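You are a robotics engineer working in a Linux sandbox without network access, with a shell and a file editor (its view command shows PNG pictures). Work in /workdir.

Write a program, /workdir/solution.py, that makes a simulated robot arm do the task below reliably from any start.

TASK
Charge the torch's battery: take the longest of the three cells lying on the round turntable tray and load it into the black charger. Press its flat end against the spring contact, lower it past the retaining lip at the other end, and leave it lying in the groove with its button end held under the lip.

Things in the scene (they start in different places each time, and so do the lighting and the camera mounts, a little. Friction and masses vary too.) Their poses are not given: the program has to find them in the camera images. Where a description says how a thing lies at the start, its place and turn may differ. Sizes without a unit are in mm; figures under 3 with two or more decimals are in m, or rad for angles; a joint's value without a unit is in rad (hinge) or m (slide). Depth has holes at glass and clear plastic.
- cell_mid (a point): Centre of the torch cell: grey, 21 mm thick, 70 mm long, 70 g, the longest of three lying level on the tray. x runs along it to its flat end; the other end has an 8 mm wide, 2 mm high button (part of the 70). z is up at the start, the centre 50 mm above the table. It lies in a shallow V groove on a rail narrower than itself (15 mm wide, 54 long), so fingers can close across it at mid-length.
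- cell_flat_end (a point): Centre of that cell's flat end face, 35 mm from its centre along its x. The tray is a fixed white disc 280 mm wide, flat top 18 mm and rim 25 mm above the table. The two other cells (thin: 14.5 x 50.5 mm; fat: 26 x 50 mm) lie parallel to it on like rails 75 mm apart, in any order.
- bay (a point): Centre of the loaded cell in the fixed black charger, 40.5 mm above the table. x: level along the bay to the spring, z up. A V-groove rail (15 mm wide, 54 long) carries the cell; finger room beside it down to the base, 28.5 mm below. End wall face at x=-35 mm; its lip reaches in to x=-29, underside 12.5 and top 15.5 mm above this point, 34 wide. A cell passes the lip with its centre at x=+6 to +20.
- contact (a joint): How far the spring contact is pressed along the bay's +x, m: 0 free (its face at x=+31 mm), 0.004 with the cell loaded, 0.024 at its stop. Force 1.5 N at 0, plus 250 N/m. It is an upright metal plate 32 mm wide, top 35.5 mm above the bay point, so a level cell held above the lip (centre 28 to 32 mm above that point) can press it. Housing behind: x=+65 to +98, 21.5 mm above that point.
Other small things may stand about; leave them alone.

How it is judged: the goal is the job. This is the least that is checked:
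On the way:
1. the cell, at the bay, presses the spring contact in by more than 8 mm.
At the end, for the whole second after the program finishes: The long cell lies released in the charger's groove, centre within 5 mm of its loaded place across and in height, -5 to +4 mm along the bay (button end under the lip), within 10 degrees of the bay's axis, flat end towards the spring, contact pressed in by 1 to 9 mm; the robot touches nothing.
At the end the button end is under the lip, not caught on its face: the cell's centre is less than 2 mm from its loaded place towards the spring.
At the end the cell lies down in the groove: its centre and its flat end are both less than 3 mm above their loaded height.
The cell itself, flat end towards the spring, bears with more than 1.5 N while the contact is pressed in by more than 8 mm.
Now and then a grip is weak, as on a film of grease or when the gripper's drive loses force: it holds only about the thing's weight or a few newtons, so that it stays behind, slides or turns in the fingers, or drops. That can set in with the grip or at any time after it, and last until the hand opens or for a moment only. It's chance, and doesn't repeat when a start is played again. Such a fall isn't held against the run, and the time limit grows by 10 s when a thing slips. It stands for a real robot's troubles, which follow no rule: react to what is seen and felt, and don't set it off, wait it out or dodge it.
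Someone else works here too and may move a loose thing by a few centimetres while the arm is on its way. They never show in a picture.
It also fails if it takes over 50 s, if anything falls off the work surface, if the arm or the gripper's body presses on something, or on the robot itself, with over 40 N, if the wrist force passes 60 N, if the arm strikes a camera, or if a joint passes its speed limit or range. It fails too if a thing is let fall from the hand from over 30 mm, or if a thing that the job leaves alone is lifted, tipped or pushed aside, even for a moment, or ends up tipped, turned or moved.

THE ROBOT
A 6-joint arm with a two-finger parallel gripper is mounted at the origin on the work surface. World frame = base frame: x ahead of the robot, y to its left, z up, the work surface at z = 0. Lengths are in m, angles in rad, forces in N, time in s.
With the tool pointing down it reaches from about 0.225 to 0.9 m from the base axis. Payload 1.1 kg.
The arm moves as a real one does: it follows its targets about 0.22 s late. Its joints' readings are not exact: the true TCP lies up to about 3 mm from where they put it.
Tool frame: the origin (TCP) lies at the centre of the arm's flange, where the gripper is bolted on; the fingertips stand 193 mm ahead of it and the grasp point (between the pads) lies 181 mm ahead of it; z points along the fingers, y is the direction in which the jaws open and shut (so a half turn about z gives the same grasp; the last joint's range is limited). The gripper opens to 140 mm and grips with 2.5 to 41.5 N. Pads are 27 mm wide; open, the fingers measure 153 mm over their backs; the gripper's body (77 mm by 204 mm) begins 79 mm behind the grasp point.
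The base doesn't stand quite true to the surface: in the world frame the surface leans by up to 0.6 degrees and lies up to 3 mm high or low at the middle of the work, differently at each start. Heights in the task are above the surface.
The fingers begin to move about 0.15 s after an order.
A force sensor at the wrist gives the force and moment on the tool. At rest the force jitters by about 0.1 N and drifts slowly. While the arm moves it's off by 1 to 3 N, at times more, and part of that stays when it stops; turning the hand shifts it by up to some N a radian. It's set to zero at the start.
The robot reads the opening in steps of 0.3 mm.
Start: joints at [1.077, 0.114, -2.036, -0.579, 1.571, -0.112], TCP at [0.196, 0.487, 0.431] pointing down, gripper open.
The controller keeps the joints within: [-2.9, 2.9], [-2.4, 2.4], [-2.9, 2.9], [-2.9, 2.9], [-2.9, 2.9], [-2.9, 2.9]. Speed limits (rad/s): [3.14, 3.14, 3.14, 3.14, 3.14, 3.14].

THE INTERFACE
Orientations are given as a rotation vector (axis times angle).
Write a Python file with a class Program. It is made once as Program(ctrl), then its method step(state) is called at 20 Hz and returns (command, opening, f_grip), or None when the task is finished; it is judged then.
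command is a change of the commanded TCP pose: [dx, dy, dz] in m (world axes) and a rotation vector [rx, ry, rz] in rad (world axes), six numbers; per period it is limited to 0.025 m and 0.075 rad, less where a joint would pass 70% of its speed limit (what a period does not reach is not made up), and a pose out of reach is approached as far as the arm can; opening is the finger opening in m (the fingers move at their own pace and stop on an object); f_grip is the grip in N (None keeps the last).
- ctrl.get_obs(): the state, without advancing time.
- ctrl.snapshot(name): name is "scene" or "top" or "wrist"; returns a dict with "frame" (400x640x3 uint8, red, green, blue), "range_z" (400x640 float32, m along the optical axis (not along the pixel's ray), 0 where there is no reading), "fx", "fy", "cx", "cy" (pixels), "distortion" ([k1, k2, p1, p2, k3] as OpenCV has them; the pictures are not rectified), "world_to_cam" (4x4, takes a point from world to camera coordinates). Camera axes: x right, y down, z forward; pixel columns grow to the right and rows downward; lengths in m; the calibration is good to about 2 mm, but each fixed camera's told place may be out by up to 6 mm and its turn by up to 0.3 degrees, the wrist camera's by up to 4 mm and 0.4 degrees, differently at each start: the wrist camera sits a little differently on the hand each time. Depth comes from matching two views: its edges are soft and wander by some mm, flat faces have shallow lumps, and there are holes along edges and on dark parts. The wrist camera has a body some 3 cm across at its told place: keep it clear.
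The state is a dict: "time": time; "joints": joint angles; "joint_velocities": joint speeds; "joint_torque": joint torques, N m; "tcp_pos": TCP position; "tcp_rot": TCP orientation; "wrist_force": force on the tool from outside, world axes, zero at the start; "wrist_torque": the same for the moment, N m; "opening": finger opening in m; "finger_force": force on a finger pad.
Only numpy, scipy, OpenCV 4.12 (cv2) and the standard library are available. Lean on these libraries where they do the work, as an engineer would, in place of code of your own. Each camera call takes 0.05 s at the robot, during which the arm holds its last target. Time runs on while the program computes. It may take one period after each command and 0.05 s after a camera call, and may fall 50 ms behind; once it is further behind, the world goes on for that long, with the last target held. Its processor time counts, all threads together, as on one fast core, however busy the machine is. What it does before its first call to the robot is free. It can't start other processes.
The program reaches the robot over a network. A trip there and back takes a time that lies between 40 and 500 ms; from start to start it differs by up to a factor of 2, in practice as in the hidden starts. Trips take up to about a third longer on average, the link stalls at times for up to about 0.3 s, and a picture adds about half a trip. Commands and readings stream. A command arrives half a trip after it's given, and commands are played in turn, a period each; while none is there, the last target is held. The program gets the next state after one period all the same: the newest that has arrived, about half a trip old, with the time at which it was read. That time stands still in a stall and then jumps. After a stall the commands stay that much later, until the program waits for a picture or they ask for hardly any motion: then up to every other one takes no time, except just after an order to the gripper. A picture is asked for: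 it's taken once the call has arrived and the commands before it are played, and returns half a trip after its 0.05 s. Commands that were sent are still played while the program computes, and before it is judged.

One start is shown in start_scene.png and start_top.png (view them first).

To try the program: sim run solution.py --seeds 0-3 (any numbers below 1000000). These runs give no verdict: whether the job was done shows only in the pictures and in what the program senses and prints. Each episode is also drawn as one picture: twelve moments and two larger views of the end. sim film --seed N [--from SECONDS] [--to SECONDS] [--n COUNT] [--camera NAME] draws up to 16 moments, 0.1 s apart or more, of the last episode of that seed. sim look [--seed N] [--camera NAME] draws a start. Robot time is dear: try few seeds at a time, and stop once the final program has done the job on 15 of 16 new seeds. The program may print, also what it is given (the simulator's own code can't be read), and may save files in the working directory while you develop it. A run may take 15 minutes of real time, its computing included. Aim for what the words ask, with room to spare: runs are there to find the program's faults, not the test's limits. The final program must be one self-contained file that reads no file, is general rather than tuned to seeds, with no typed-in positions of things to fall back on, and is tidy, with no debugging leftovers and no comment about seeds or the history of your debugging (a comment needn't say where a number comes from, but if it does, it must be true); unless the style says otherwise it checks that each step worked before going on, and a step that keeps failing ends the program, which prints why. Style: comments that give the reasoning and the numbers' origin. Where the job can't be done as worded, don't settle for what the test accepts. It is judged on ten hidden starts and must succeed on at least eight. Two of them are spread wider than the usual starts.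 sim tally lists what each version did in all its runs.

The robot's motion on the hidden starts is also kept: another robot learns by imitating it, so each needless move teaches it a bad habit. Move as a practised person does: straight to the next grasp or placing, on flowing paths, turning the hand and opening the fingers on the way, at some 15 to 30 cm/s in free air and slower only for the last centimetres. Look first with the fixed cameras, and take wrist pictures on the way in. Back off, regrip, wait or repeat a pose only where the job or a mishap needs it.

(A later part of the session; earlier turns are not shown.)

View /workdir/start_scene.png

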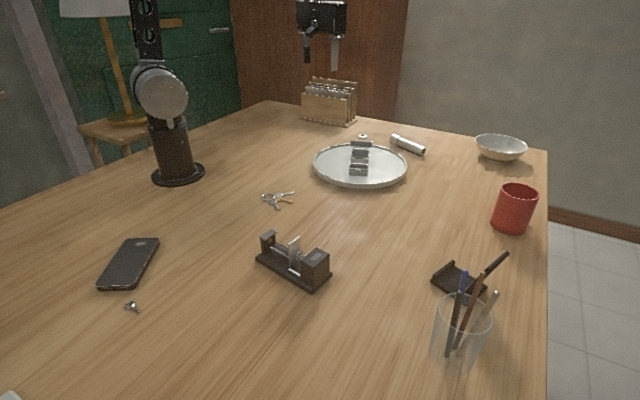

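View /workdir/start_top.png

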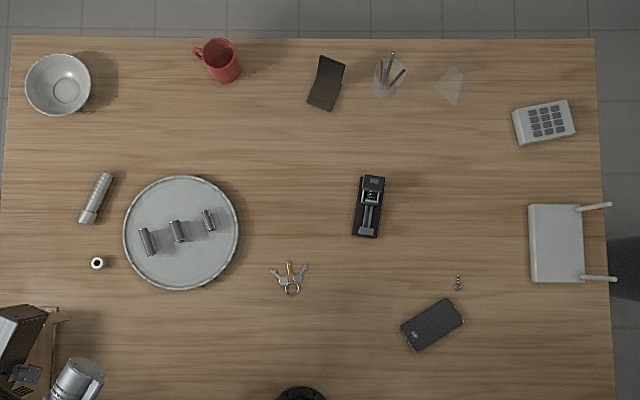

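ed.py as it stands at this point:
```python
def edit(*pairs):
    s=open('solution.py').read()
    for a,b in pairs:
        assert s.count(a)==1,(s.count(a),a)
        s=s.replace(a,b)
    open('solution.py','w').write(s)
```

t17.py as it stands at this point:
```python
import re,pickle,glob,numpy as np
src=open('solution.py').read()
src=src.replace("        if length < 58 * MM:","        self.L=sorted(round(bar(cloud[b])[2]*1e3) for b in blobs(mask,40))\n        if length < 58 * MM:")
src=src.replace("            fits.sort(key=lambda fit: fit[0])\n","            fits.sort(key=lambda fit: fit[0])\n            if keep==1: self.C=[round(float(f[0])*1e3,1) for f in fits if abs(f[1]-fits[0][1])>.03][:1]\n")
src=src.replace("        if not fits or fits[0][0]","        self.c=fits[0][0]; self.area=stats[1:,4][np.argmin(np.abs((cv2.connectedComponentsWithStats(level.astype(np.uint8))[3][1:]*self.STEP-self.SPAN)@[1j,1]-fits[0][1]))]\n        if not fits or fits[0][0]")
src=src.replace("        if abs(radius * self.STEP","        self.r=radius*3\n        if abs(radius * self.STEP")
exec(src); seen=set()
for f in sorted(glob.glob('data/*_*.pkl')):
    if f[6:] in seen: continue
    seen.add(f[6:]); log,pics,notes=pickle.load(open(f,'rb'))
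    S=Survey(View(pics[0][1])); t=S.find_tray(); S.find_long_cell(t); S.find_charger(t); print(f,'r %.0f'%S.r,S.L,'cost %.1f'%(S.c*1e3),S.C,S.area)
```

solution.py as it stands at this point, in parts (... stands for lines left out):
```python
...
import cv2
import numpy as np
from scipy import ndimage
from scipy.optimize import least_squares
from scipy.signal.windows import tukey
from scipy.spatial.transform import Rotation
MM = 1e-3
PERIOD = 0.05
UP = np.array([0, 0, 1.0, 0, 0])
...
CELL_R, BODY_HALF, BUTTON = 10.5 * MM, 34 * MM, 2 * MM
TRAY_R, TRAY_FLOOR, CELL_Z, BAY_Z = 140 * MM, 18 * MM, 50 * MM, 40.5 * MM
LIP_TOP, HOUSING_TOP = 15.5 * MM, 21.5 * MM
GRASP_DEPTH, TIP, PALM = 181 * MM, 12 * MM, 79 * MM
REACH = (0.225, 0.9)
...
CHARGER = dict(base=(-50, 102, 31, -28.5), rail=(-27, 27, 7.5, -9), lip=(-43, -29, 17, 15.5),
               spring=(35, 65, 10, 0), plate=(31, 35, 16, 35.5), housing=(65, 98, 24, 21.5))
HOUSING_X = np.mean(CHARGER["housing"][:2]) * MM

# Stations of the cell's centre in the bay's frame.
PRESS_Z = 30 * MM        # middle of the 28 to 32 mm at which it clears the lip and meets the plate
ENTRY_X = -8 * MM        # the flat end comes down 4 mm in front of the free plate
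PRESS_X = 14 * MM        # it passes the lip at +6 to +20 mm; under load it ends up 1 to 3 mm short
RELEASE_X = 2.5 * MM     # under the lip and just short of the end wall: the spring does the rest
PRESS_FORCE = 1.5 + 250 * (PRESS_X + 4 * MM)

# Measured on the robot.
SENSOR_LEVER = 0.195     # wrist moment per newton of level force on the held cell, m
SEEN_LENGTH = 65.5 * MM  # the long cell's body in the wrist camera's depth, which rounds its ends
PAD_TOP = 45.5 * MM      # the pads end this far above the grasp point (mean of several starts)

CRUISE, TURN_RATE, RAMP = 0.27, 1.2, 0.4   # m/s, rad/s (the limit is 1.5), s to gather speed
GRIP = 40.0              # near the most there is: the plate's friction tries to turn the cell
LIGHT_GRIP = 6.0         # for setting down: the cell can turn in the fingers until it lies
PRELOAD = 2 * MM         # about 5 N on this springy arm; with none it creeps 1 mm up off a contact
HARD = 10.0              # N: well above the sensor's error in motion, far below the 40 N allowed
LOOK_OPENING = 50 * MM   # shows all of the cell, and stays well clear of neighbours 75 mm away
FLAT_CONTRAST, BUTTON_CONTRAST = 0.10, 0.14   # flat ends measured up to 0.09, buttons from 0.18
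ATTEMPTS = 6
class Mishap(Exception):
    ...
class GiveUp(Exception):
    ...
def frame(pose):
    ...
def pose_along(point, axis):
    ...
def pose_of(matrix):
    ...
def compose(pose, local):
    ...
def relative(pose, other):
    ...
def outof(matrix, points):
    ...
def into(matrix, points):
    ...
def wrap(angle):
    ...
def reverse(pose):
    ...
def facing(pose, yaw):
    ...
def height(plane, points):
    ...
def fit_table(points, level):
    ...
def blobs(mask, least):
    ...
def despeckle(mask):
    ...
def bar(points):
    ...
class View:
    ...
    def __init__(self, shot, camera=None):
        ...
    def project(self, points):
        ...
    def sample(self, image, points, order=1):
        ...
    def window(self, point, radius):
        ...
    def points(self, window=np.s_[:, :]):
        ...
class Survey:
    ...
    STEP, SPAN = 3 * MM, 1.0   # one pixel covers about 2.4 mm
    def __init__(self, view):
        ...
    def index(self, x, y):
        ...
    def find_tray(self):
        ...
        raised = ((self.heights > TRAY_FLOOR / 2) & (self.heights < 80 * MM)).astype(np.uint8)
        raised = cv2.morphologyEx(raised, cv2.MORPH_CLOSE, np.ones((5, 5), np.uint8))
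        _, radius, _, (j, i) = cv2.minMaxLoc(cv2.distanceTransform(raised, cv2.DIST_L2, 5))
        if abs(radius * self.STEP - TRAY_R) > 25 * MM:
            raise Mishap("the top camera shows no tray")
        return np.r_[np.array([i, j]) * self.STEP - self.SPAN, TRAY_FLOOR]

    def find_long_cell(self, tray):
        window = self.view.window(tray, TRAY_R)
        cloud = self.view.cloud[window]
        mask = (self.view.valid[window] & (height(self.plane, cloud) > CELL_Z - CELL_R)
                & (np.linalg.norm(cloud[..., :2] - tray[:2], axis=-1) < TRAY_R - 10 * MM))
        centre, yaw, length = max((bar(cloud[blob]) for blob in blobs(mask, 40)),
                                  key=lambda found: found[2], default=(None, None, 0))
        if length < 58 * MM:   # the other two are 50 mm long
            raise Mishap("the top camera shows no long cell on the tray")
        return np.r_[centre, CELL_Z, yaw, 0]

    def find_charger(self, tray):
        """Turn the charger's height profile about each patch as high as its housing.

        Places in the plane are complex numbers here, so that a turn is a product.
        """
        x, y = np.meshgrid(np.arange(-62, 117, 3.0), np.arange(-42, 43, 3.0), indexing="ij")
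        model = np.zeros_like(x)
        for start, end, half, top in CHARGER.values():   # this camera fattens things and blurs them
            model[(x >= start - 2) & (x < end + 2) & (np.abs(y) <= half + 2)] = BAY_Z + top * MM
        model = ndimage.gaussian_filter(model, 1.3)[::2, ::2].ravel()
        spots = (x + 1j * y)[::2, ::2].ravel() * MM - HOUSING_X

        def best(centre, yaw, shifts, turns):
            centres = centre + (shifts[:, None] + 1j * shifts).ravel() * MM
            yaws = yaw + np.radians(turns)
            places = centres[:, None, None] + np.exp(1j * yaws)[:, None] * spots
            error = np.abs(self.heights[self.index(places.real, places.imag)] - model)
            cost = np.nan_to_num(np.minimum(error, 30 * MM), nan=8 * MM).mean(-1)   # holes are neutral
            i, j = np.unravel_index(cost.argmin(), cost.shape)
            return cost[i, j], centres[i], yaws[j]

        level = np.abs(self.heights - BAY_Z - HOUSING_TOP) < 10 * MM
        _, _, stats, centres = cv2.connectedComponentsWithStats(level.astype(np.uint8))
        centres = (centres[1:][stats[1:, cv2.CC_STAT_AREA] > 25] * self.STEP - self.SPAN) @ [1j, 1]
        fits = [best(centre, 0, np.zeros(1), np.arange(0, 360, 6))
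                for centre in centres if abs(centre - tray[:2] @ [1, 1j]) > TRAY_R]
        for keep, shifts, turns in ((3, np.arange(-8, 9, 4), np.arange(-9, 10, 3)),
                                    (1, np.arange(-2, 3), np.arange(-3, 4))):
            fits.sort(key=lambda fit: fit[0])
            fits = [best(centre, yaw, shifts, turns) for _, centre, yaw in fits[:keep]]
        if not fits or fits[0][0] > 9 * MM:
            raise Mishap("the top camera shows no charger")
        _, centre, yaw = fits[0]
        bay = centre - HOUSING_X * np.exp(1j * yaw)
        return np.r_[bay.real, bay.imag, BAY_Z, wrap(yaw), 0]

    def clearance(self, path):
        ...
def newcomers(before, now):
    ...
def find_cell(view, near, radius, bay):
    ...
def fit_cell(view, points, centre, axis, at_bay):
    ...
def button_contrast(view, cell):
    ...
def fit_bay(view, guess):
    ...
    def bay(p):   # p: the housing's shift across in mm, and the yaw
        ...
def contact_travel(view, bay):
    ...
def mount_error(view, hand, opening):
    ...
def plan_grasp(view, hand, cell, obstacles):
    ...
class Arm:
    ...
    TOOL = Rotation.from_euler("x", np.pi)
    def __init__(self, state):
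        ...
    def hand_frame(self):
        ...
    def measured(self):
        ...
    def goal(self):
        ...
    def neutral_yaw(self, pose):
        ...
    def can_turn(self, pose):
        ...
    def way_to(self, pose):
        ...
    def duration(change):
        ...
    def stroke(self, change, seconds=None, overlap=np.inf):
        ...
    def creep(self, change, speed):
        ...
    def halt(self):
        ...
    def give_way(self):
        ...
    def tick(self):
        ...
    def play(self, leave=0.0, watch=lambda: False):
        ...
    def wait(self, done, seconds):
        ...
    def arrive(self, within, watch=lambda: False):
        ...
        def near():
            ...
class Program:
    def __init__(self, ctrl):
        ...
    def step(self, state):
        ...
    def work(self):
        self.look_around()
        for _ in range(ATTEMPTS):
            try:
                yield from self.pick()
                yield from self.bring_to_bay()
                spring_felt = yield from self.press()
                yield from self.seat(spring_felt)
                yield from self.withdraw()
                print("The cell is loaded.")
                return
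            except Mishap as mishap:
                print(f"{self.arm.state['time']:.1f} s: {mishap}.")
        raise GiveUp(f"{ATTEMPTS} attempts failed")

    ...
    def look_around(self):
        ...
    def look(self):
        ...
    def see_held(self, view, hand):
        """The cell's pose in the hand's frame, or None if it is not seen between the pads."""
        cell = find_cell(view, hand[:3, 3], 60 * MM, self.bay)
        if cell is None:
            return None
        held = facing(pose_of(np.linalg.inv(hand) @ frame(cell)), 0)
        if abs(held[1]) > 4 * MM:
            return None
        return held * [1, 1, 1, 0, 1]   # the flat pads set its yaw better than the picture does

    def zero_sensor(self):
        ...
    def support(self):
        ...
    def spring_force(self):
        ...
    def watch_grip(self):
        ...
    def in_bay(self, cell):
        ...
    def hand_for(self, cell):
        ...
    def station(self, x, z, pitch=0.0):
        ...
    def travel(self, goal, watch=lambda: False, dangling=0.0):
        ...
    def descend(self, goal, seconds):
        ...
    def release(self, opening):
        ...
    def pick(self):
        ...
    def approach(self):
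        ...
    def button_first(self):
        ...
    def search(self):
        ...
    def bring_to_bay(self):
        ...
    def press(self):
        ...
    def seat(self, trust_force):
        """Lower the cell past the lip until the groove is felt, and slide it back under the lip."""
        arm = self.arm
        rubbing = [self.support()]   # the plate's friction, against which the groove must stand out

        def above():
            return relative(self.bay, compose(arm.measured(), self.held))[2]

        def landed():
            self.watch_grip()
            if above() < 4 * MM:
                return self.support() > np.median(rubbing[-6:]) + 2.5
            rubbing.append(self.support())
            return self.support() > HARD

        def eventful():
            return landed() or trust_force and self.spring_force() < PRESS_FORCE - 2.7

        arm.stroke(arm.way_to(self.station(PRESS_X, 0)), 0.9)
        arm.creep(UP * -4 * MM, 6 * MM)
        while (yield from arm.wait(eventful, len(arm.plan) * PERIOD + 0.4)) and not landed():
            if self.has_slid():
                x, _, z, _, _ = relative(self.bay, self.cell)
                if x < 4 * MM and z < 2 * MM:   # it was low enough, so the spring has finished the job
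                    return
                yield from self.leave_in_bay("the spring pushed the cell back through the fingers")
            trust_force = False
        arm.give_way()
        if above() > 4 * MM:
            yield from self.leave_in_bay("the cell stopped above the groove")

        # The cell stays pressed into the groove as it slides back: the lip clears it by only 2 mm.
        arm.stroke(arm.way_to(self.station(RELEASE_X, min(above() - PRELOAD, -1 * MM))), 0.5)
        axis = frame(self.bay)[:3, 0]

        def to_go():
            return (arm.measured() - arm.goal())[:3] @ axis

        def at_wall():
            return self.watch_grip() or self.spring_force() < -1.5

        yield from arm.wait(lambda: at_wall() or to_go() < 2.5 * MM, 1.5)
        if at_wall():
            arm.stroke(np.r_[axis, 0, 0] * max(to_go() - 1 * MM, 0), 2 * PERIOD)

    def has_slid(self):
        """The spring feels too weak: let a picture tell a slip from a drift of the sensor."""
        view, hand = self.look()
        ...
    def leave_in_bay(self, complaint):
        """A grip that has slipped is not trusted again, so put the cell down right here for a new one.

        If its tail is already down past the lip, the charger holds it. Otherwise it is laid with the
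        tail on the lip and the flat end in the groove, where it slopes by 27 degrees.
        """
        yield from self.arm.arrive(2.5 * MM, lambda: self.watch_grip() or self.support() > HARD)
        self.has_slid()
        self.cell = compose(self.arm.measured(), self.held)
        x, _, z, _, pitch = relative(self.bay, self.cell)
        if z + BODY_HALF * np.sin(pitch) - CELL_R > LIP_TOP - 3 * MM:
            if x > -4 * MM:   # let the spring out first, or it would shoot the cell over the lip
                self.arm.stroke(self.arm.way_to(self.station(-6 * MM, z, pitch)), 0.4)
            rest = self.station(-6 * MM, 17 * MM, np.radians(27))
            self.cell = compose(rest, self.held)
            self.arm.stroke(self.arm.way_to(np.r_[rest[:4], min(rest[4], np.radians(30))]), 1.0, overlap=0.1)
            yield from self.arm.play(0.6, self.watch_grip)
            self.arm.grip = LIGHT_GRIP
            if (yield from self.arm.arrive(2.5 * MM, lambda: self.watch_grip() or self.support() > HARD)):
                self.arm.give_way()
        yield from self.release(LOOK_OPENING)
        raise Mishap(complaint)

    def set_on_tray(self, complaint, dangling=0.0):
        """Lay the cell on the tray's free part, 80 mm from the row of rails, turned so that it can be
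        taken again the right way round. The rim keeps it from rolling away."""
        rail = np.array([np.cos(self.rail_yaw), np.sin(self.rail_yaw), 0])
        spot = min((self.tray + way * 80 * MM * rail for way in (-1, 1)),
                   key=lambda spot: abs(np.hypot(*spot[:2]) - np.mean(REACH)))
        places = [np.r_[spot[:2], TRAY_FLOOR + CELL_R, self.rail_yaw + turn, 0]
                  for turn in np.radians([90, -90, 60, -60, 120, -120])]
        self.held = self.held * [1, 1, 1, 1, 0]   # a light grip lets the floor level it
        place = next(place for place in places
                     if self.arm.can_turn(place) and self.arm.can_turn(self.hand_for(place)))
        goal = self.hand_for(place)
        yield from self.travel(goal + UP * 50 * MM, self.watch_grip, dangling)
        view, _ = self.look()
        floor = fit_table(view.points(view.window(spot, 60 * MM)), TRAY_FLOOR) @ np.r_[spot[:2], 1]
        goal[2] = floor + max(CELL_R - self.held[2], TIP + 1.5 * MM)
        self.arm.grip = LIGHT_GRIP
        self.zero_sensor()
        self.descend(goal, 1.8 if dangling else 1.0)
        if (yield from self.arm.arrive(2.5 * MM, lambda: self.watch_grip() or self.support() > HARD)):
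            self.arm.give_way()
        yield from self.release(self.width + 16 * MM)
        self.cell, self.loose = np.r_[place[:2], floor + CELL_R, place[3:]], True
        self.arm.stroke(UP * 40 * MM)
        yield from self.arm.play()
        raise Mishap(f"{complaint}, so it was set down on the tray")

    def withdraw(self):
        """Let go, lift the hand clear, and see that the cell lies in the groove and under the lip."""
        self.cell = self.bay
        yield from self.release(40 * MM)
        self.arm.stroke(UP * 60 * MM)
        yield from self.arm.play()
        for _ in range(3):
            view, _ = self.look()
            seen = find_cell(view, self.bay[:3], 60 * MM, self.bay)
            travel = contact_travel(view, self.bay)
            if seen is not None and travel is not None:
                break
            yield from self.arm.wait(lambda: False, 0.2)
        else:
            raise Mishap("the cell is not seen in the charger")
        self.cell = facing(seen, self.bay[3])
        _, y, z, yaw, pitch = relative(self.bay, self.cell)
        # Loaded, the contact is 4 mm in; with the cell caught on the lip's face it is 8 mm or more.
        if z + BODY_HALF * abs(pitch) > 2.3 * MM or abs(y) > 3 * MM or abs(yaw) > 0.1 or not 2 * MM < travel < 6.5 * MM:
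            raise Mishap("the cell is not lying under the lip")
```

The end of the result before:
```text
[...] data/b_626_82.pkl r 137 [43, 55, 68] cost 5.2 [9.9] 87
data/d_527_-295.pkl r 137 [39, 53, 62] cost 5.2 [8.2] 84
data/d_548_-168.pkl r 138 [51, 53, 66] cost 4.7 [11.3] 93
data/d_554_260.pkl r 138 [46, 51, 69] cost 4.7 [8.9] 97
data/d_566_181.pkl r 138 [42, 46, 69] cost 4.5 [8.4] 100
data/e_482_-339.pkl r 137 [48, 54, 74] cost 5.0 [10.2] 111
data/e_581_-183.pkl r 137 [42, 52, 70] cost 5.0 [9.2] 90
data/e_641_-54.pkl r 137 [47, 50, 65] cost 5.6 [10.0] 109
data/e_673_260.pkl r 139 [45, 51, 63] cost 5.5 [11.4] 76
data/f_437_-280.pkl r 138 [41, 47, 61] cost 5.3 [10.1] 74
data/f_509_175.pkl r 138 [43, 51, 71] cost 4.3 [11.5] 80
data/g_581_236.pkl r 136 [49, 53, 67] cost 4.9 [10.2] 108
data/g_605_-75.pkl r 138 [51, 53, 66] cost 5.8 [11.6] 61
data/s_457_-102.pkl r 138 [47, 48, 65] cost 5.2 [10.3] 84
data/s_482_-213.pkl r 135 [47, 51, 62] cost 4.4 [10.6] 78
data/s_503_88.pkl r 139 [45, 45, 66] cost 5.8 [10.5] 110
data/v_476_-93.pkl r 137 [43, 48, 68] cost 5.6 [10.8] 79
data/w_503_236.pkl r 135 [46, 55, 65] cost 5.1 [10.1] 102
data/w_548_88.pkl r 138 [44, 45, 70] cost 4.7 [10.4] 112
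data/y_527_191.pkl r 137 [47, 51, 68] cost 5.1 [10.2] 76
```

```bash
cd /workdir; cat > t18.py <<'E'
from solution import *
import pickle,glob
seen=set(); A=[]
for f in sorted(glob.glob('data/*_*.pkl')):
    if f[6:] in seen: continue
    seen.add(f[6:]); log,pics,notes=pickle.load(open(f,'rb'))
    S=Survey(View(pics[0][1])); tray=S.find_tray(); v=S.view; w=v.window(tray,TRAY_R); cloud=v.cloud[w]; h=height(S.plane,cloud); d=np.linalg.norm(cloud[...,:2]-tray[:2],axis=-1)
    fl=np.median(h[v.valid[w]&(d<.12)]); h=h-fl+.018
    m=v.valid[w]&(h>.0395)&(d<.13); B=[(bar(cloud[b])[2]*1e3,np.percentile(h[b],85)*1e3,b.sum()) for b in blobs(m,40)]
    B.sort(); L=B[-1]; o=sorted(B[:-1],key=lambda b:b[1]); A.append([L,*o])
A=np.array(A); np.set_printoptions(precision=1,suppress=True)
for i,n in enumerate(('long','thin','fat')): print(n,A[:,i].mean(0),A[:,i].std(0),A[:,i].min(0),A[:,i].max(0))
sc=A[...,0]-2*np.abs(A[...,1]-A[:,0,1].mean()); print(np.sort(sc[:,0]-sc[:,1:].max(1))[:6],np.sort(A[:,0,0]-A[:,1:,0].max(1))[:6])
E
python3 t18.py
```

```text
long [ 66.8  58.3 233.3] [ 3.1  1.3 18.6] [ 61.3  56.  200. ] [ 73.3  61.  274. ]
thin [ 45.9  50.  105.3] [ 2.9  1.2 12.5] [38.9 47.7 77. ] [ 52.5  52.5 131. ]
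fat [ 49.7  63.4 211.7] [ 3.6  1.2 24.8] [ 41.1  61.8 161. ] [ 57.4  66.5 256. ]
[13.8 15.  15.7 16.5 19.6 20.3] [ 6.2 10.1 10.4 11.  12.5 12.5]
```

```bash
cd /workdir; python3 - <<'E'
s=open('solution.py').read()
a=s.index("    def find_long_cell(self, tray):"); b=s.index("    def find_charger(self, tray):")
s=s[:a]+'''    def find_long_cell(self, tray):
        """The longest bar on the tray. Lengths scatter by 3 mm in this picture, so height counts too:
        the long cell's top was measured 40 mm above the tray's floor, the others' 32 and 45 mm."""
        points = self.view.cloud[self.view.window(tray, TRAY_R)]
        on_tray = np.linalg.norm(points[..., :2] - tray[:2], axis=-1) < TRAY_R - 10 * MM
        heights = height(self.plane, points)
        heights -= np.median(heights[on_tray])
        bars = [(*bar(points[blob]), np.percentile(heights[blob], 85))
                for blob in blobs(on_tray & (heights > CELL_Z - CELL_R - TRAY_FLOOR) & (heights < 0.1), 40)]
        centre, yaw, length, _ = max(bars, key=lambda b: b[2] - 2 * abs(b[3] - 40 * MM), default=(0, 0, 0, 0))
        if length < 54 * MM:
            raise Mishap("the top camera shows no long cell on the tray")
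        return np.r_[centre, CELL_Z, yaw, 0]

'''+s[b:]
open('solution.py','w').write(s)
from ed import edit
edit(
("fits[0][0] > 9 * MM:","fits[0][0] > 7.5 * MM:   # it fitted to under 6 mm, other things to over 8"),
("RELEASE_X = 2.5 * MM     # under the lip and just short of the end wall: the spring does the rest\n",""),
("self.station(RELEASE_X, min(","self.station(0, min("),
("        yield from arm.wait(lambda: at_wall() or to_go() < 2.5 * MM, 1.5)\n",
 "        # Friction in the groove holds the arm back by some 2.5 mm; the spring does that last bit.\n        yield from arm.wait(lambda: at_wall() or to_go() < 4 * MM, 1.3)\n"),
("max(to_go() - 1 * MM, 0)","max(to_go() - 2 * MM, 0)"),
("        if abs(held[1]) > 4 * MM:\n","        if abs(held[1]) > 4 * MM or held[2] < -TIP - 3 * MM:\n"),
('''            self.arm.grip = LIGHT_GRIP
            if (yield from self.arm.arrive(2.5 * MM, lambda: self.watch_grip() or self.support() > HARD)):
''','''            self.arm.grip = LIGHT_GRIP
            if (yield from self.arm.arrive(2.5 * MM, lambda: self.watch_grip() or self.support() > HARD / 2)):
'''),
('''                print("The cell is loaded.")\n''',''),
('''            raise Mishap("the cell is not lying under the lip")
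''','''            raise Mishap("the cell is not lying under the lip")
        print(f"The cell is loaded: seen {z / MM:.1f} mm above its seat and {y / MM:.1f} mm aside, "
              f"with the contact {travel / MM:.1f} mm in.")
'''),
)
E
python3 t17.py 2>&1 | tail -3; cat solution.py; awk 'length>120' solution.py
```

```text
    S=Survey(View(pics[0][1])); t=S.find_tray(); S.find_long_cell(t); S.find_charger(t); print(f,'r %.0f'%S.r,S.L,'cost %.1f'%(S.c*1e3),S.C,S.area)
                                                                                                              ^^^
AttributeError: 'Survey' object has no attribute 'L'
"""Load the longest cell on the tray into the charger.

The top camera finds the tray, the cell and the charger to about 1 cm. A wrist picture on the way
down fixes the cell and shows which end has the button. A second one, on the way down to the
charger, shows the held cell and the charger together, so that the errors of the camera's mount and
of the arm cancel. The cell then presses the contact in from above the lip, sinks until the groove
is felt, and slides back under the lip. A last picture checks the result.

A pose is (x, y, z, yaw, pitch) in the world; a positive pitch dips its x axis. The hand's frame
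sits at the grasp point, with z up the fingers and x towards the wrist camera. A cell's pose is the
middle of its 68 mm body, which is what a camera sees; the cell's own centre is 1 mm behind that.
"""
import cv2
import numpy as np
from scipy import ndimage
from scipy.optimize import least_squares
from scipy.signal.windows import tukey
from scipy.spatial.transform import Rotation

MM = 1e-3
PERIOD = 0.05
UP = np.array([0, 0, 1.0, 0, 0])

# From the task's description.
CELL_R, BODY_HALF, BUTTON = 10.5 * MM, 34 * MM, 2 * MM
TRAY_R, TRAY_FLOOR, CELL_Z, BAY_Z = 140 * MM, 18 * MM, 50 * MM, 40.5 * MM
LIP_TOP, HOUSING_TOP = 15.5 * MM, 21.5 * MM
GRASP_DEPTH, TIP, PALM = 181 * MM, 12 * MM, 79 * MM
REACH = (0.225, 0.9)
# The charger as boxes in the bay's frame, mm: x from, x to, half width, top. What the description
# leaves out (the base's outline, the housing's width, the lip's and plate's backs, the spring) was
# measured in the pictures.
CHARGER = dict(base=(-50, 102, 31, -28.5), rail=(-27, 27, 7.5, -9), lip=(-43, -29, 17, 15.5),
               spring=(35, 65, 10, 0), plate=(31, 35, 16, 35.5), housing=(65, 98, 24, 21.5))
HOUSING_X = np.mean(CHARGER["housing"][:2]) * MM

# Stations of the cell's centre in the bay's frame.
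PRESS_Z = 30 * MM        # middle of the 28 to 32 mm at which it clears the lip and meets the plate
ENTRY_X = -8 * MM        # the flat end comes down 4 mm in front of the free plate
PRESS_X = 14 * MM        # it passes the lip at +6 to +20 mm; under load it ends up 1 to 3 mm short
PRESS_FORCE = 1.5 + 250 * (PRESS_X + 4 * MM)

# Measured on the robot.
SENSOR_LEVER = 0.195     # wrist moment per newton of level force on the held cell, m
SEEN_LENGTH = 65.5 * MM  # the long cell's body in the wrist camera's depth, which rounds its ends
PAD_TOP = 45.5 * MM      # the pads end this far above the grasp point (mean of several starts)

CRUISE, TURN_RATE, RAMP = 0.27, 1.2, 0.4   # m/s, rad/s (the limit is 1.5), s to gather speed
GRIP = 40.0              # near the most there is: the plate's friction tries to turn the cell
LIGHT_GRIP = 6.0         # for setting down: the cell can turn in the fingers until it lies
PRELOAD = 2 * MM         # about 5 N on this springy arm; with none it creeps 1 mm up off a contact
HARD = 10.0              # N: well above the sensor's error in motion, far below the 40 N allowed
LOOK_OPENING = 50 * MM   # shows all of the cell, and stays well clear of neighbours 75 mm away
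FLAT_CONTRAST, BUTTON_CONTRAST = 0.10, 0.14   # flat ends measured up to 0.09, buttons from 0.18
ATTEMPTS = 6


class Mishap(Exception):
    """A step did not work, but the job can be taken up again from wherever the cell now is."""


class GiveUp(Exception):
    """The job cannot be finished."""


# ------------------------------------------------------------------------------------- geometry

def frame(pose):
    matrix = np.eye(4)
    matrix[:3, :3] = Rotation.from_euler("ZY", pose[3:]).as_matrix()
    matrix[:3, 3] = pose[:3]
    return matrix


def pose_along(point, axis):
    return np.r_[point, np.arctan2(axis[1], axis[0]), -np.arcsin(np.clip(axis[2], -1, 1))]


def pose_of(matrix):
    return pose_along(matrix[:3, 3], matrix[:3, 0])


def compose(pose, local):
    """The world pose of `local`, which is given in the frame of `pose`."""
    return pose_of(frame(pose) @ frame(local))


def relative(pose, other):
    """The pose `other` as seen in the frame of `pose`."""
    return pose_of(np.linalg.inv(frame(pose)) @ frame(other))


def outof(matrix, points):
    return points @ matrix[:3, :3].T + matrix[:3, 3]


def into(matrix, points):
    return (points - matrix[:3, 3]) @ matrix[:3, :3]


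def wrap(angle):
    return (angle + np.pi) % (2 * np.pi) - np.pi


def reverse(pose):
    return np.r_[pose[:3], wrap(pose[3] + np.pi), -pose[4]]


def facing(pose, yaw):
    """The same line, taken the way round that is nearer to `yaw`."""
    return pose if abs(wrap(pose[3] - yaw)) <= np.pi / 2 else reverse(pose)


def height(plane, points):
    return points[..., 2] - points[..., :2] @ plane[:2] - plane[2]


def fit_table(points, level):
    """The plane z = ax + by + c of the table, given its level to within 25 mm."""
    rows = np.c_[points[:, :2], np.ones(len(points))]
    plane = np.array([0, 0, np.median(points[np.abs(points[:, 2] - level) < 25 * MM, 2])])
    for band in (10 * MM, 6 * MM, 4 * MM, 3 * MM):
        near = np.abs(height(plane, points)) < band
        plane = np.linalg.lstsq(rows[near], points[near, 2], rcond=None)[0]
    return plane


def blobs(mask, least):
    count, labels, stats, _ = cv2.connectedComponentsWithStats(mask.astype(np.uint8))
    return [labels == i for i in range(1, count) if stats[i, cv2.CC_STAT_AREA] >= least]


def despeckle(mask):
    return cv2.morphologyEx(mask.astype(np.uint8), cv2.MORPH_OPEN, np.ones((3, 3), np.uint8))


def bar(points):
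    """Centre, yaw and length of an oblong patch; an even bar of length L has variance L*L/12."""
    spread, axes = np.linalg.eigh(np.cov(points[:, :2].T))
    return points[:, :2].mean(0), np.arctan2(axes[1, 1], axes[0, 1]), np.sqrt(12 * spread[1])


# ----------------------------------------------------------------------------------- perception

class View:
    """A rectified picture with the world point of each pixel."""

    def __init__(self, shot, camera=None):
        self.camera = np.linalg.inv(shot["world_to_cam"]) if camera is None else camera
        self.focal = np.array([shot["fx"], shot["fy"]])
        self.centre = np.array([shot["cx"], shot["cy"]])
        lens = np.array([[shot["fx"], 0, shot["cx"]], [0, shot["fy"], shot["cy"]], [0, 0, 1]])
        rows, cols = shot["range_z"].shape
        maps = cv2.initUndistortRectifyMap(lens, np.asarray(shot["distortion"]), None, lens,
                                           (cols, rows), cv2.CV_32FC1)
        grey = cv2.cvtColor(shot["frame"], cv2.COLOR_RGB2GRAY).astype(np.float32)
        self.grey = cv2.remap(grey, *maps, cv2.INTER_LINEAR)
        self.depth = cv2.remap(shot["range_z"], *maps, cv2.INTER_NEAREST)
        self.valid = self.depth > 0
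        u = ((np.arange(cols) - shot["cx"]) / shot["fx"]).astype(np.float32)
        v = ((np.arange(rows) - shot["cy"]) / shot["fy"]).astype(np.float32)
        local = cv2.merge([self.depth * u, self.depth * v[:, None], self.depth])
        self.cloud = cv2.transform(local, self.camera[:3])

    def project(self, points):
        local = into(self.camera, points)
        return local[..., :2] / local[..., 2:] * self.focal + self.centre, local[..., 2]

    def sample(self, image, points, order=1):
        """The image's values where the world points appear; NaN outside the picture."""
        pixels = self.project(points)[0]
        return ndimage.map_coordinates(image, [pixels[..., 1], pixels[..., 0]], order=order, cval=np.nan)

    def window(self, point, radius):
        """The part of the picture that shows a ball around a world point."""
        pixel, depth = self.project(point)
        size = radius / max(depth, radius) * self.focal
        (left, top), (right, bottom) = np.maximum([pixel - size, pixel + size], 0).astype(int)
        return np.s_[top:bottom, left:right]

    def points(self, window=np.s_[:, :]):
        return self.cloud[window][self.valid[window]]


class Survey:
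    """A height map of the table from the top camera.

    That camera's depth can be out by over 15 mm as a whole, so heights are taken above the table
    as it sees it, and what it finds is put on z = 0, which is within about 7 mm of the truth.
    """
    STEP, SPAN = 3 * MM, 1.0   # one pixel covers about 2.4 mm

    def __init__(self, view):
        self.view = view
        self.plane = fit_table(view.points(np.s_[::4, ::4]), 0)
        points = view.points()
        self.heights = np.full((int(2 * self.SPAN / self.STEP) + 1,) * 2, np.nan, np.float32)
        self.heights[self.index(points[:, 0], points[:, 1])] = height(self.plane, points)
        # What is over 220 mm high is the arm itself; the median drops stray pixels at its outline.
        solid = cv2.medianBlur(np.nan_to_num(self.heights), 3)
        arm = cv2.dilate((solid > 0.22).astype(np.uint8), np.ones((9, 9), np.uint8))
        tall = (solid > 30 * MM) & (arm == 0)
        self.obstacles = np.c_[np.argwhere(tall) * self.STEP - self.SPAN, solid[tall]][::3]

    def index(self, x, y):
        return tuple(np.clip(np.rint((c + self.SPAN) / self.STEP), 0, len(self.heights) - 1).astype(int)
                     for c in (x, y))

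    def find_tray(self):
        """The centre of the widest disc that fits into what stands above the table."""
        raised = ((self.heights > TRAY_FLOOR / 2) & (self.heights < 80 * MM)).astype(np.uint8)
        raised = cv2.morphologyEx(raised, cv2.MORPH_CLOSE, np.ones((5, 5), np.uint8))
        _, radius, _, (j, i) = cv2.minMaxLoc(cv2.distanceTransform(raised, cv2.DIST_L2, 5))
        if abs(radius * self.STEP - TRAY_R) > 25 * MM:
            raise Mishap("the top camera shows no tray")
        return np.r_[np.array([i, j]) * self.STEP - self.SPAN, TRAY_FLOOR]

    def find_long_cell(self, tray):
        """The longest bar on the tray. Lengths scatter by 3 mm in this picture, so height counts too:
        the long cell's top was measured 40 mm above the tray's floor, the others' 32 and 45 mm."""
        points = self.view.cloud[self.view.window(tray, TRAY_R)]
        on_tray = np.linalg.norm(points[..., :2] - tray[:2], axis=-1) < TRAY_R - 10 * MM
        heights = height(self.plane, points)
        heights -= np.median(heights[on_tray])
        bars = [(*bar(points[blob]), np.percentile(heights[blob], 85))
                for blob in blobs(on_tray & (heights > CELL_Z - CELL_R - TRAY_FLOOR) & (heights < 0.1), 40)]
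        centre, yaw, length, _ = max(bars, key=lambda b: b[2] - 2 * abs(b[3] - 40 * MM), default=(0, 0, 0, 0))
        if length < 54 * MM:
            raise Mishap("the top camera shows no long cell on the tray")
        return np.r_[centre, CELL_Z, yaw, 0]

    def find_charger(self, tray):
        """Turn the charger's height profile about each patch as high as its housing.

        Places in the plane are complex numbers here, so that a turn is a product.
        """
        x, y = np.meshgrid(np.arange(-62, 117, 3.0), np.arange(-42, 43, 3.0), indexing="ij")
        model = np.zeros_like(x)
        for start, end, half, top in CHARGER.values():   # this camera fattens things and blurs them
            model[(x >= start - 2) & (x < end + 2) & (np.abs(y) <= half + 2)] = BAY_Z + top * MM
        model = ndimage.gaussian_filter(model, 1.3)[::2, ::2].ravel()
        spots = (x + 1j * y)[::2, ::2].ravel() * MM - HOUSING_X

        def best(centre, yaw, shifts, turns):
            centres = centre + (shifts[:, None] + 1j * shifts).ravel() * MM
            yaws = yaw + np.radians(turns)
            places = centres[:, None, None] + np.exp(1j * yaws)[:, None] * spots
            error = np.abs(self.heights[self.index(places.real, places.imag)] - model)
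            cost = np.nan_to_num(np.minimum(error, 30 * MM), nan=8 * MM).mean(-1)   # holes are neutral
            i, j = np.unravel_index(cost.argmin(), cost.shape)
            return cost[i, j], centres[i], yaws[j]

        level = np.abs(self.heights - BAY_Z - HOUSING_TOP) < 10 * MM
        _, _, stats, centres = cv2.connectedComponentsWithStats(level.astype(np.uint8))
        centres = (centres[1:][stats[1:, cv2.CC_STAT_AREA] > 25] * self.STEP - self.SPAN) @ [1j, 1]
        fits = [best(centre, 0, np.zeros(1), np.arange(0, 360, 6))
                for centre in centres if abs(centre - tray[:2] @ [1, 1j]) > TRAY_R]
        for keep, shifts, turns in ((3, np.arange(-8, 9, 4), np.arange(-9, 10, 3)),
                                    (1, np.arange(-2, 3), np.arange(-3, 4))):
            fits.sort(key=lambda fit: fit[0])
            fits = [best(centre, yaw, shifts, turns) for _, centre, yaw in fits[:keep]]
        if not fits or fits[0][0] > 7.5 * MM:   # it fitted to under 6 mm, other things to over 8
            raise Mishap("the top camera shows no charger")
        _, centre, yaw = fits[0]
        bay = centre - HOUSING_X * np.exp(1j * yaw)
        return np.r_[bay.real, bay.imag, BAY_Z, wrap(yaw), 0]

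    def clearance(self, path):
        """The lowest safe height of the grasp point at each place of a path."""
        distance = np.linalg.norm(path[:, None] - self.obstacles[:, :2], axis=-1)
        # Within 65 mm pass the fingers and a held cell, within 125 mm the gripper's body.
        below = np.select([distance < 65 * MM, distance < 125 * MM], [TIP, -PALM], -np.inf)
        return np.max(self.obstacles[:, 2] + below, axis=1, initial=TRAY_FLOOR + 30 * MM) + 20 * MM


def newcomers(before, now):
    """Poses of cell-sized things that a fixed camera sees now and did not see at first."""
    plane = fit_table(now.points(np.s_[::4, ::4]), 0)
    heights = height(plane, now.cloud)
    mask = now.valid & (before.depth - now.depth > 9 * MM) & (heights > 7 * MM) & (heights < 90 * MM)
    found = []
    for blob in blobs(despeckle(mask), 40):
        centre, yaw, length = bar(now.cloud[blob])
        if 40 * MM < length < 100 * MM:
            found.append(np.r_[centre, max(np.percentile(heights[blob], 90) - CELL_R, CELL_R), yaw, 0])
    return found


def find_cell(view, near, radius, bay):
    """The long cell's pose (either way round) within `radius` of a point, or None.

    Each surface point votes for the place one cell radius beneath it along its normal. Flat things
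    spread their votes evenly; a cylinder of that radius piles them up on its axis, wherever it lies
    and whatever it touches.
    """
    window = view.window(near, radius)
    valid = view.valid[window]
    if valid.sum() < 100:
        return None
    weight = cv2.GaussianBlur(valid.astype(np.float32), (0, 0), 1.2)
    smooth = cv2.GaussianBlur(view.cloud[window] * valid[..., None], (0, 0), 1.2)
    smooth /= np.maximum(weight, 1e-3)[..., None]
    normal = np.cross(cv2.Sobel(smooth, -1, 0, 1, scale=1 / 8), cv2.Sobel(smooth, -1, 1, 0, scale=1 / 8))
< truncated lines 307-738 >
...e - down, max(self.arm.duration(change - down), 0.35))
        self.arm.stroke(down, max(seconds, self.arm.duration(down)), overlap=0.35)

    def release(self, opening):
        self.arm.opening = opening
        if not (yield from self.arm.wait(lambda: self.arm.state["opening"] > opening - 8 * MM, 2.0)):
            raise GiveUp("the fingers do not open")

    # The steps.

    def pick(self):
        """Take the cell across its middle, flat end towards the wrist camera."""
        view, hand, end_in_doubt = yield from self.approach()
        plan = plan_grasp(view, pose_of(hand), self.cell, self.survey.obstacles)
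        if plan is None:
            raise GiveUp("there is no room for the fingers where the cell lies")
        local, opening = plan
        by_ends = local[3] != 0
        grasp = compose(self.cell, local)
        if by_ends and not self.arm.can_turn(grasp):
            grasp = reverse(grasp)
        self.held = relative(grasp, self.cell)

        self.arm.opening = opening
        self.zero_sensor()
        self.descend(grasp, 1.1 if self.loose else 0.55)   # a fallen cell leaves the tips only 2 mm
        if (yield from self.arm.arrive(4 * MM, lambda: self.support() > HARD)):
            self.arm.halt()
            self.arm.stroke(UP * 50 * MM)
            yield from self.arm.play()
            raise Mishap("a finger met something on the way down")
        # The fingers start late enough for the arm to finish its last millimetres meanwhile.
        self.arm.opening, self.arm.grip = 0.0, GRIP
        self.zero_sensor()
        firm = yield from self.arm.wait(lambda: self.arm.state["finger_force"] > GRIP / 4, 2.0)
        self.width = self.arm.state["opening"]
        if not firm or abs(self.width - (2 * BODY_HALF + BUTTON if by_ends else 2 * CELL_R)) > 3 * MM:
            yield from self.release(opening)
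            raise Mishap("the fingers did not get a firm hold of the cell")
        self.loose, self.tried = False, []

        if by_ends:
            yield from self.set_on_tray("the cell could only be taken by its ends")
        if end_in_doubt and (yield from self.button_first()):
            self.held = reverse(self.held)
            yield from self.set_on_tray("the cell was taken with its button end first")

    def approach(self):
        """Come over the cell and see it there, at rest. Returns the picture, the hand's frame in it,
        and whether it is still in doubt that the end on the camera's side is the flat one."""
        self.arm.opening = LOOK_OPENING
        turned = False
        for _ in range(10):
            if self.lost:
                yield from self.search()
            if not self.arm.can_turn(self.cell):
                self.cell = reverse(self.cell)
            offset = relative(self.cell, self.arm.goal())
            if np.linalg.norm(offset[:3]) > 25 * MM or abs(offset[3]) > 0.3:   # not already astride it
                yield from self.travel(compose(self.cell, UP * 40 * MM))
            view, hand = self.look()
            seen = find_cell(view, self.cell[:3], 75 * MM, self.bay)
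            if seen is None:
                self.lost = True
                continue
            moved = np.linalg.norm((seen - self.cell)[:2])
            self.cell = facing(seen, self.cell[3])
            self.loose |= seen[2] < CELL_Z - 12 * MM and not self.in_bay(self.cell)   # off its rail
            askew = abs(relative(self.cell, pose_of(hand))[3]) > 0.4
            if askew or moved > (3 * MM if self.loose else 45 * MM) or not self.arm.can_turn(self.cell):
                continue   # it is still rolling, or the hand is not over it yet
            if self.in_bay(self.cell):
                return view, hand, False   # the plate hides its end, but that is how it was brought
            if self.loose or turned:
                return view, hand, True    # on the floor its ends mirror its own shadow and look alike
            contrast = button_contrast(view, self.cell)
            if contrast < BUTTON_CONTRAST or not self.arm.can_turn(reverse(self.cell)):
                return view, hand, contrast > FLAT_CONTRAST
            self.cell, turned = reverse(self.cell), True
        raise Mishap("the cell was not found at rest")

    def button_first(self):
        """Lift the cell and look at its end, which is now close by and mirrors the well-lit table."""
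        self.arm.stroke(UP * max(0.11 - self.arm.goal()[2], 50 * MM))
        yield from self.arm.play(0.1, self.watch_grip)
        view, hand = self.look()
        held = self.see_held(view, hand)
        return button_contrast(view, compose(pose_of(hand), self.held if held is None else held)) > BUTTON_CONTRAST

    def search(self):
        """Find a cell that has left its place: the wrist camera sees below the hand, and the fixed
        cameras, by what has changed since their first pictures, see the rest of the table."""
        yield from self.release(LOOK_OPENING)
        for _ in range(3):
            view, hand = self.look()
            seen = find_cell(view, np.r_[hand[:2, 3], BAY_Z], 0.18, self.bay)
            found = [] if seen is None else [seen]
            for name, first in self.first_shots.items():
                found = found or [cell for cell in newcomers(View(first), View(self.ctrl.snapshot(name)))
                                  if all(np.linalg.norm((cell - tried)[:2]) > 30 * MM for tried in self.tried)]
            if found:
                self.cell = facing(min(found, key=lambda cell: np.linalg.norm((cell - self.cell)[:2])), self.cell[3])
                self.tried.append(self.cell)
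                self.lost, self.loose = False, True
                return
            self.arm.stroke(UP * 70 * MM)
            yield from self.arm.arrive(20 * MM)
        raise GiveUp("the cell is nowhere to be seen")

    def bring_to_bay(self):
        """Carry the cell over, measure it against the charger, and plan its way down to the plate."""
        carried = not self.in_bay(self.cell)
        if carried:   # 60 mm up the fingertips clear the plate by 12 mm, more than the survey's error
            yield from self.travel(self.station(ENTRY_X - 6 * MM, 60 * MM), self.watch_grip)
        for _ in range(3):
            view, hand = self.look()
            bay, held = fit_bay(view, self.bay) if carried else self.bay, self.see_held(view, hand)
            if bay is not None and held is not None:
                break
            yield from self.arm.wait(self.watch_grip, 0.3)
        if bay is None:
            raise GiveUp("the wrist camera does not recognise the charger")
        self.bay, self.bay_measured = bay, True
        # Further off centre or askew than this, a finger would meet the lip or the plate.
        if held is None or abs(held[0]) > 10 * MM or abs(held[4]) > 0.3:
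            self.held = self.held if held is None else held
            yield from self.set_on_tray("the cell had shifted in the fingers", dangling=45 * MM)
        self.held = held
        if carried:
            self.zero_sensor()
            self.descend(self.station(ENTRY_X, PRESS_Z), 0.55)

    def press(self):
        """Press the contact in with the flat end. Returns whether the spring is felt as it should be."""
        x, _, z, _, pitch = relative(self.bay, compose(self.arm.goal(), self.held))
        if z < PRESS_Z - 2 * MM:   # taken in the bay: press it as it lies, lifted so as not to drag
            z += 1.5 * MM + (PRESS_X - x) * max(-np.tan(pitch), 0)
        self.arm.stroke(self.arm.way_to(self.station(PRESS_X, z, pitch)), 0.7, overlap=0.2)
        if (yield from self.arm.arrive(3 * MM, lambda: self.watch_grip() or self.support() > HARD)):
            self.arm.give_way()
            yield from self.leave_in_bay("the cell met something on its way to the contact")
        # With 3 mm still to come, a good grip feels 1 to 1.6 N less than the full force here.
        felt = self.spring_force() > PRESS_FORCE - 2.2
        if not felt and self.has_slid():
            yield from self.leave_in_bay("the cell slid in the fingers instead of pressing the contact")
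        return felt

    def seat(self, trust_force):
        """Lower the cell past the lip until the groove is felt, and slide it back under the lip."""
        arm = self.arm
        rubbing = [self.support()]   # the plate's friction, against which the groove must stand out

        def above():
            return relative(self.bay, compose(arm.measured(), self.held))[2]

        def landed():
            self.watch_grip()
            if above() < 4 * MM:
                return self.support() > np.median(rubbing[-6:]) + 2.5
            rubbing.append(self.support())
            return self.support() > HARD

        def eventful():
            return landed() or trust_force and self.spring_force() < PRESS_FORCE - 2.7

        arm.stroke(arm.way_to(self.station(PRESS_X, 0)), 0.9)
        arm.creep(UP * -4 * MM, 6 * MM)
        while (yield from arm.wait(eventful, len(arm.plan) * PERIOD + 0.4)) and not landed():
            if self.has_slid():
                x, _, z, _, _ = relative(self.bay, self.cell)
                if x < 4 * MM and z < 2 * MM:   # it was low enough, so the spring has finished the job
                    return
                yield from self.leave_in_bay("the spring pushed the cell back through the fingers")
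            trust_force = False
        arm.give_way()
        if above() > 4 * MM:
            yield from self.leave_in_bay("the cell stopped above the groove")

        # The cell stays pressed into the groove as it slides back: the lip clears it by only 2 mm.
        arm.stroke(arm.way_to(self.station(0, min(above() - PRELOAD, -1 * MM))), 0.5)
        axis = frame(self.bay)[:3, 0]

        def to_go():
            return (arm.measured() - arm.goal())[:3] @ axis

        def at_wall():
            return self.watch_grip() or self.spring_force() < -1.5

        # Friction in the groove holds the arm back by some 2.5 mm; the spring does that last bit.
        yield from arm.wait(lambda: at_wall() or to_go() < 4 * MM, 1.3)
        if at_wall():
            arm.stroke(np.r_[axis, 0, 0] * max(to_go() - 2 * MM, 0), 2 * PERIOD)

    def has_slid(self):
        """The spring feels too weak: let a picture tell a slip from a drift of the sensor."""
        view, hand = self.look()
        held = self.see_held(view, hand)
        if held is not None:
            if np.linalg.norm((held - self.held)[:3]) < 2.5 * MM and abs(held[4] - self.held[4]) < 0.1:
                return False
            self.held = held
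        self.arm.halt()
        self.cell = compose(pose_of(hand), self.held)
        return True

    def leave_in_bay(self, complaint):
        """A grip that has slipped is not trusted again, so put the cell down right here for a new one.

        If its tail is already down past the lip, the charger holds it. Otherwise it is laid with the
        tail on the lip and the flat end in the groove, where it slopes by 27 degrees.
        """
        yield from self.arm.arrive(2.5 * MM, lambda: self.watch_grip() or self.support() > HARD)
        self.has_slid()
        self.cell = compose(self.arm.measured(), self.held)
        x, _, z, _, pitch = relative(self.bay, self.cell)
        if z + BODY_HALF * np.sin(pitch) - CELL_R > LIP_TOP - 3 * MM:
            if x > -4 * MM:   # let the spring out first, or it would shoot the cell over the lip
                self.arm.stroke(self.arm.way_to(self.station(-6 * MM, z, pitch)), 0.4)
            rest = self.station(-6 * MM, 17 * MM, np.radians(27))
            self.cell = compose(rest, self.held)
            self.arm.stroke(self.arm.way_to(np.r_[rest[:4], min(rest[4], np.radians(30))]), 1.0, overlap=0.1)
            yield from self.arm.play(0.6, self.watch_grip)
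            self.arm.grip = LIGHT_GRIP
            if (yield from self.arm.arrive(2.5 * MM, lambda: self.watch_grip() or self.support() > HARD / 2)):
                self.arm.give_way()
        yield from self.release(LOOK_OPENING)
        raise Mishap(complaint)

    def set_on_tray(self, complaint, dangling=0.0):
        """Lay the cell on the tray's free part, 80 mm from the row of rails, turned so that it can be
        taken again the right way round. The rim keeps it from rolling away."""
        rail = np.array([np.cos(self.rail_yaw), np.sin(self.rail_yaw), 0])
        spot = min((self.tray + way * 80 * MM * rail for way in (-1, 1)),
                   key=lambda spot: abs(np.hypot(*spot[:2]) - np.mean(REACH)))
        places = [np.r_[spot[:2], TRAY_FLOOR + CELL_R, self.rail_yaw + turn, 0]
                  for turn in np.radians([90, -90, 60, -60, 120, -120])]
        self.held = self.held * [1, 1, 1, 1, 0]   # a light grip lets the floor level it
        place = next(place for place in places
                     if self.arm.can_turn(place) and self.arm.can_turn(self.hand_for(place)))
        goal = self.hand_for(place)
        yield from self.travel(goal + UP * 50 * MM, self.watch_grip, dangling)
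        view, _ = self.look()
        floor = fit_table(view.points(view.window(spot, 60 * MM)), TRAY_FLOOR) @ np.r_[spot[:2], 1]
        goal[2] = floor + max(CELL_R - self.held[2], TIP + 1.5 * MM)
        self.arm.grip = LIGHT_GRIP
        self.zero_sensor()
        self.descend(goal, 1.8 if dangling else 1.0)
        if (yield from self.arm.arrive(2.5 * MM, lambda: self.watch_grip() or self.support() > HARD)):
            self.arm.give_way()
        yield from self.release(self.width + 16 * MM)
        self.cell, self.loose = np.r_[place[:2], floor + CELL_R, place[3:]], True
        self.arm.stroke(UP * 40 * MM)
        yield from self.arm.play()
        raise Mishap(f"{complaint}, so it was set down on the tray")

    def withdraw(self):
        """Let go, lift the hand clear, and see that the cell lies in the groove and under the lip."""
        self.cell = self.bay
        yield from self.release(40 * MM)
        self.arm.stroke(UP * 60 * MM)
        yield from self.arm.play()
        for _ in range(3):
            view, _ = self.look()
            seen = find_cell(view, self.bay[:3], 60 * MM, self.bay)
            travel = contact_travel(view, self.bay)
            if seen is not None and travel is not None:
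                break
            yield from self.arm.wait(lambda: False, 0.2)
        else:
            raise Mishap("the cell is not seen in the charger")
        self.cell = facing(seen, self.bay[3])
        _, y, z, yaw, pitch = relative(self.bay, self.cell)
        # Loaded, the contact is 4 mm in; with the cell caught on the lip's face it is 8 mm or more.
        if z + BODY_HALF * abs(pitch) > 2.3 * MM or abs(y) > 3 * MM or abs(yaw) > 0.1 or not 2 * MM < travel < 6.5 * MM:
            raise Mishap("the cell is not lying under the lip")
        print(f"The cell is loaded: seen {z / MM:.1f} mm above its seat and {y / MM:.1f} mm aside, "
              f"with the contact {travel / MM:.1f} mm in.")
```

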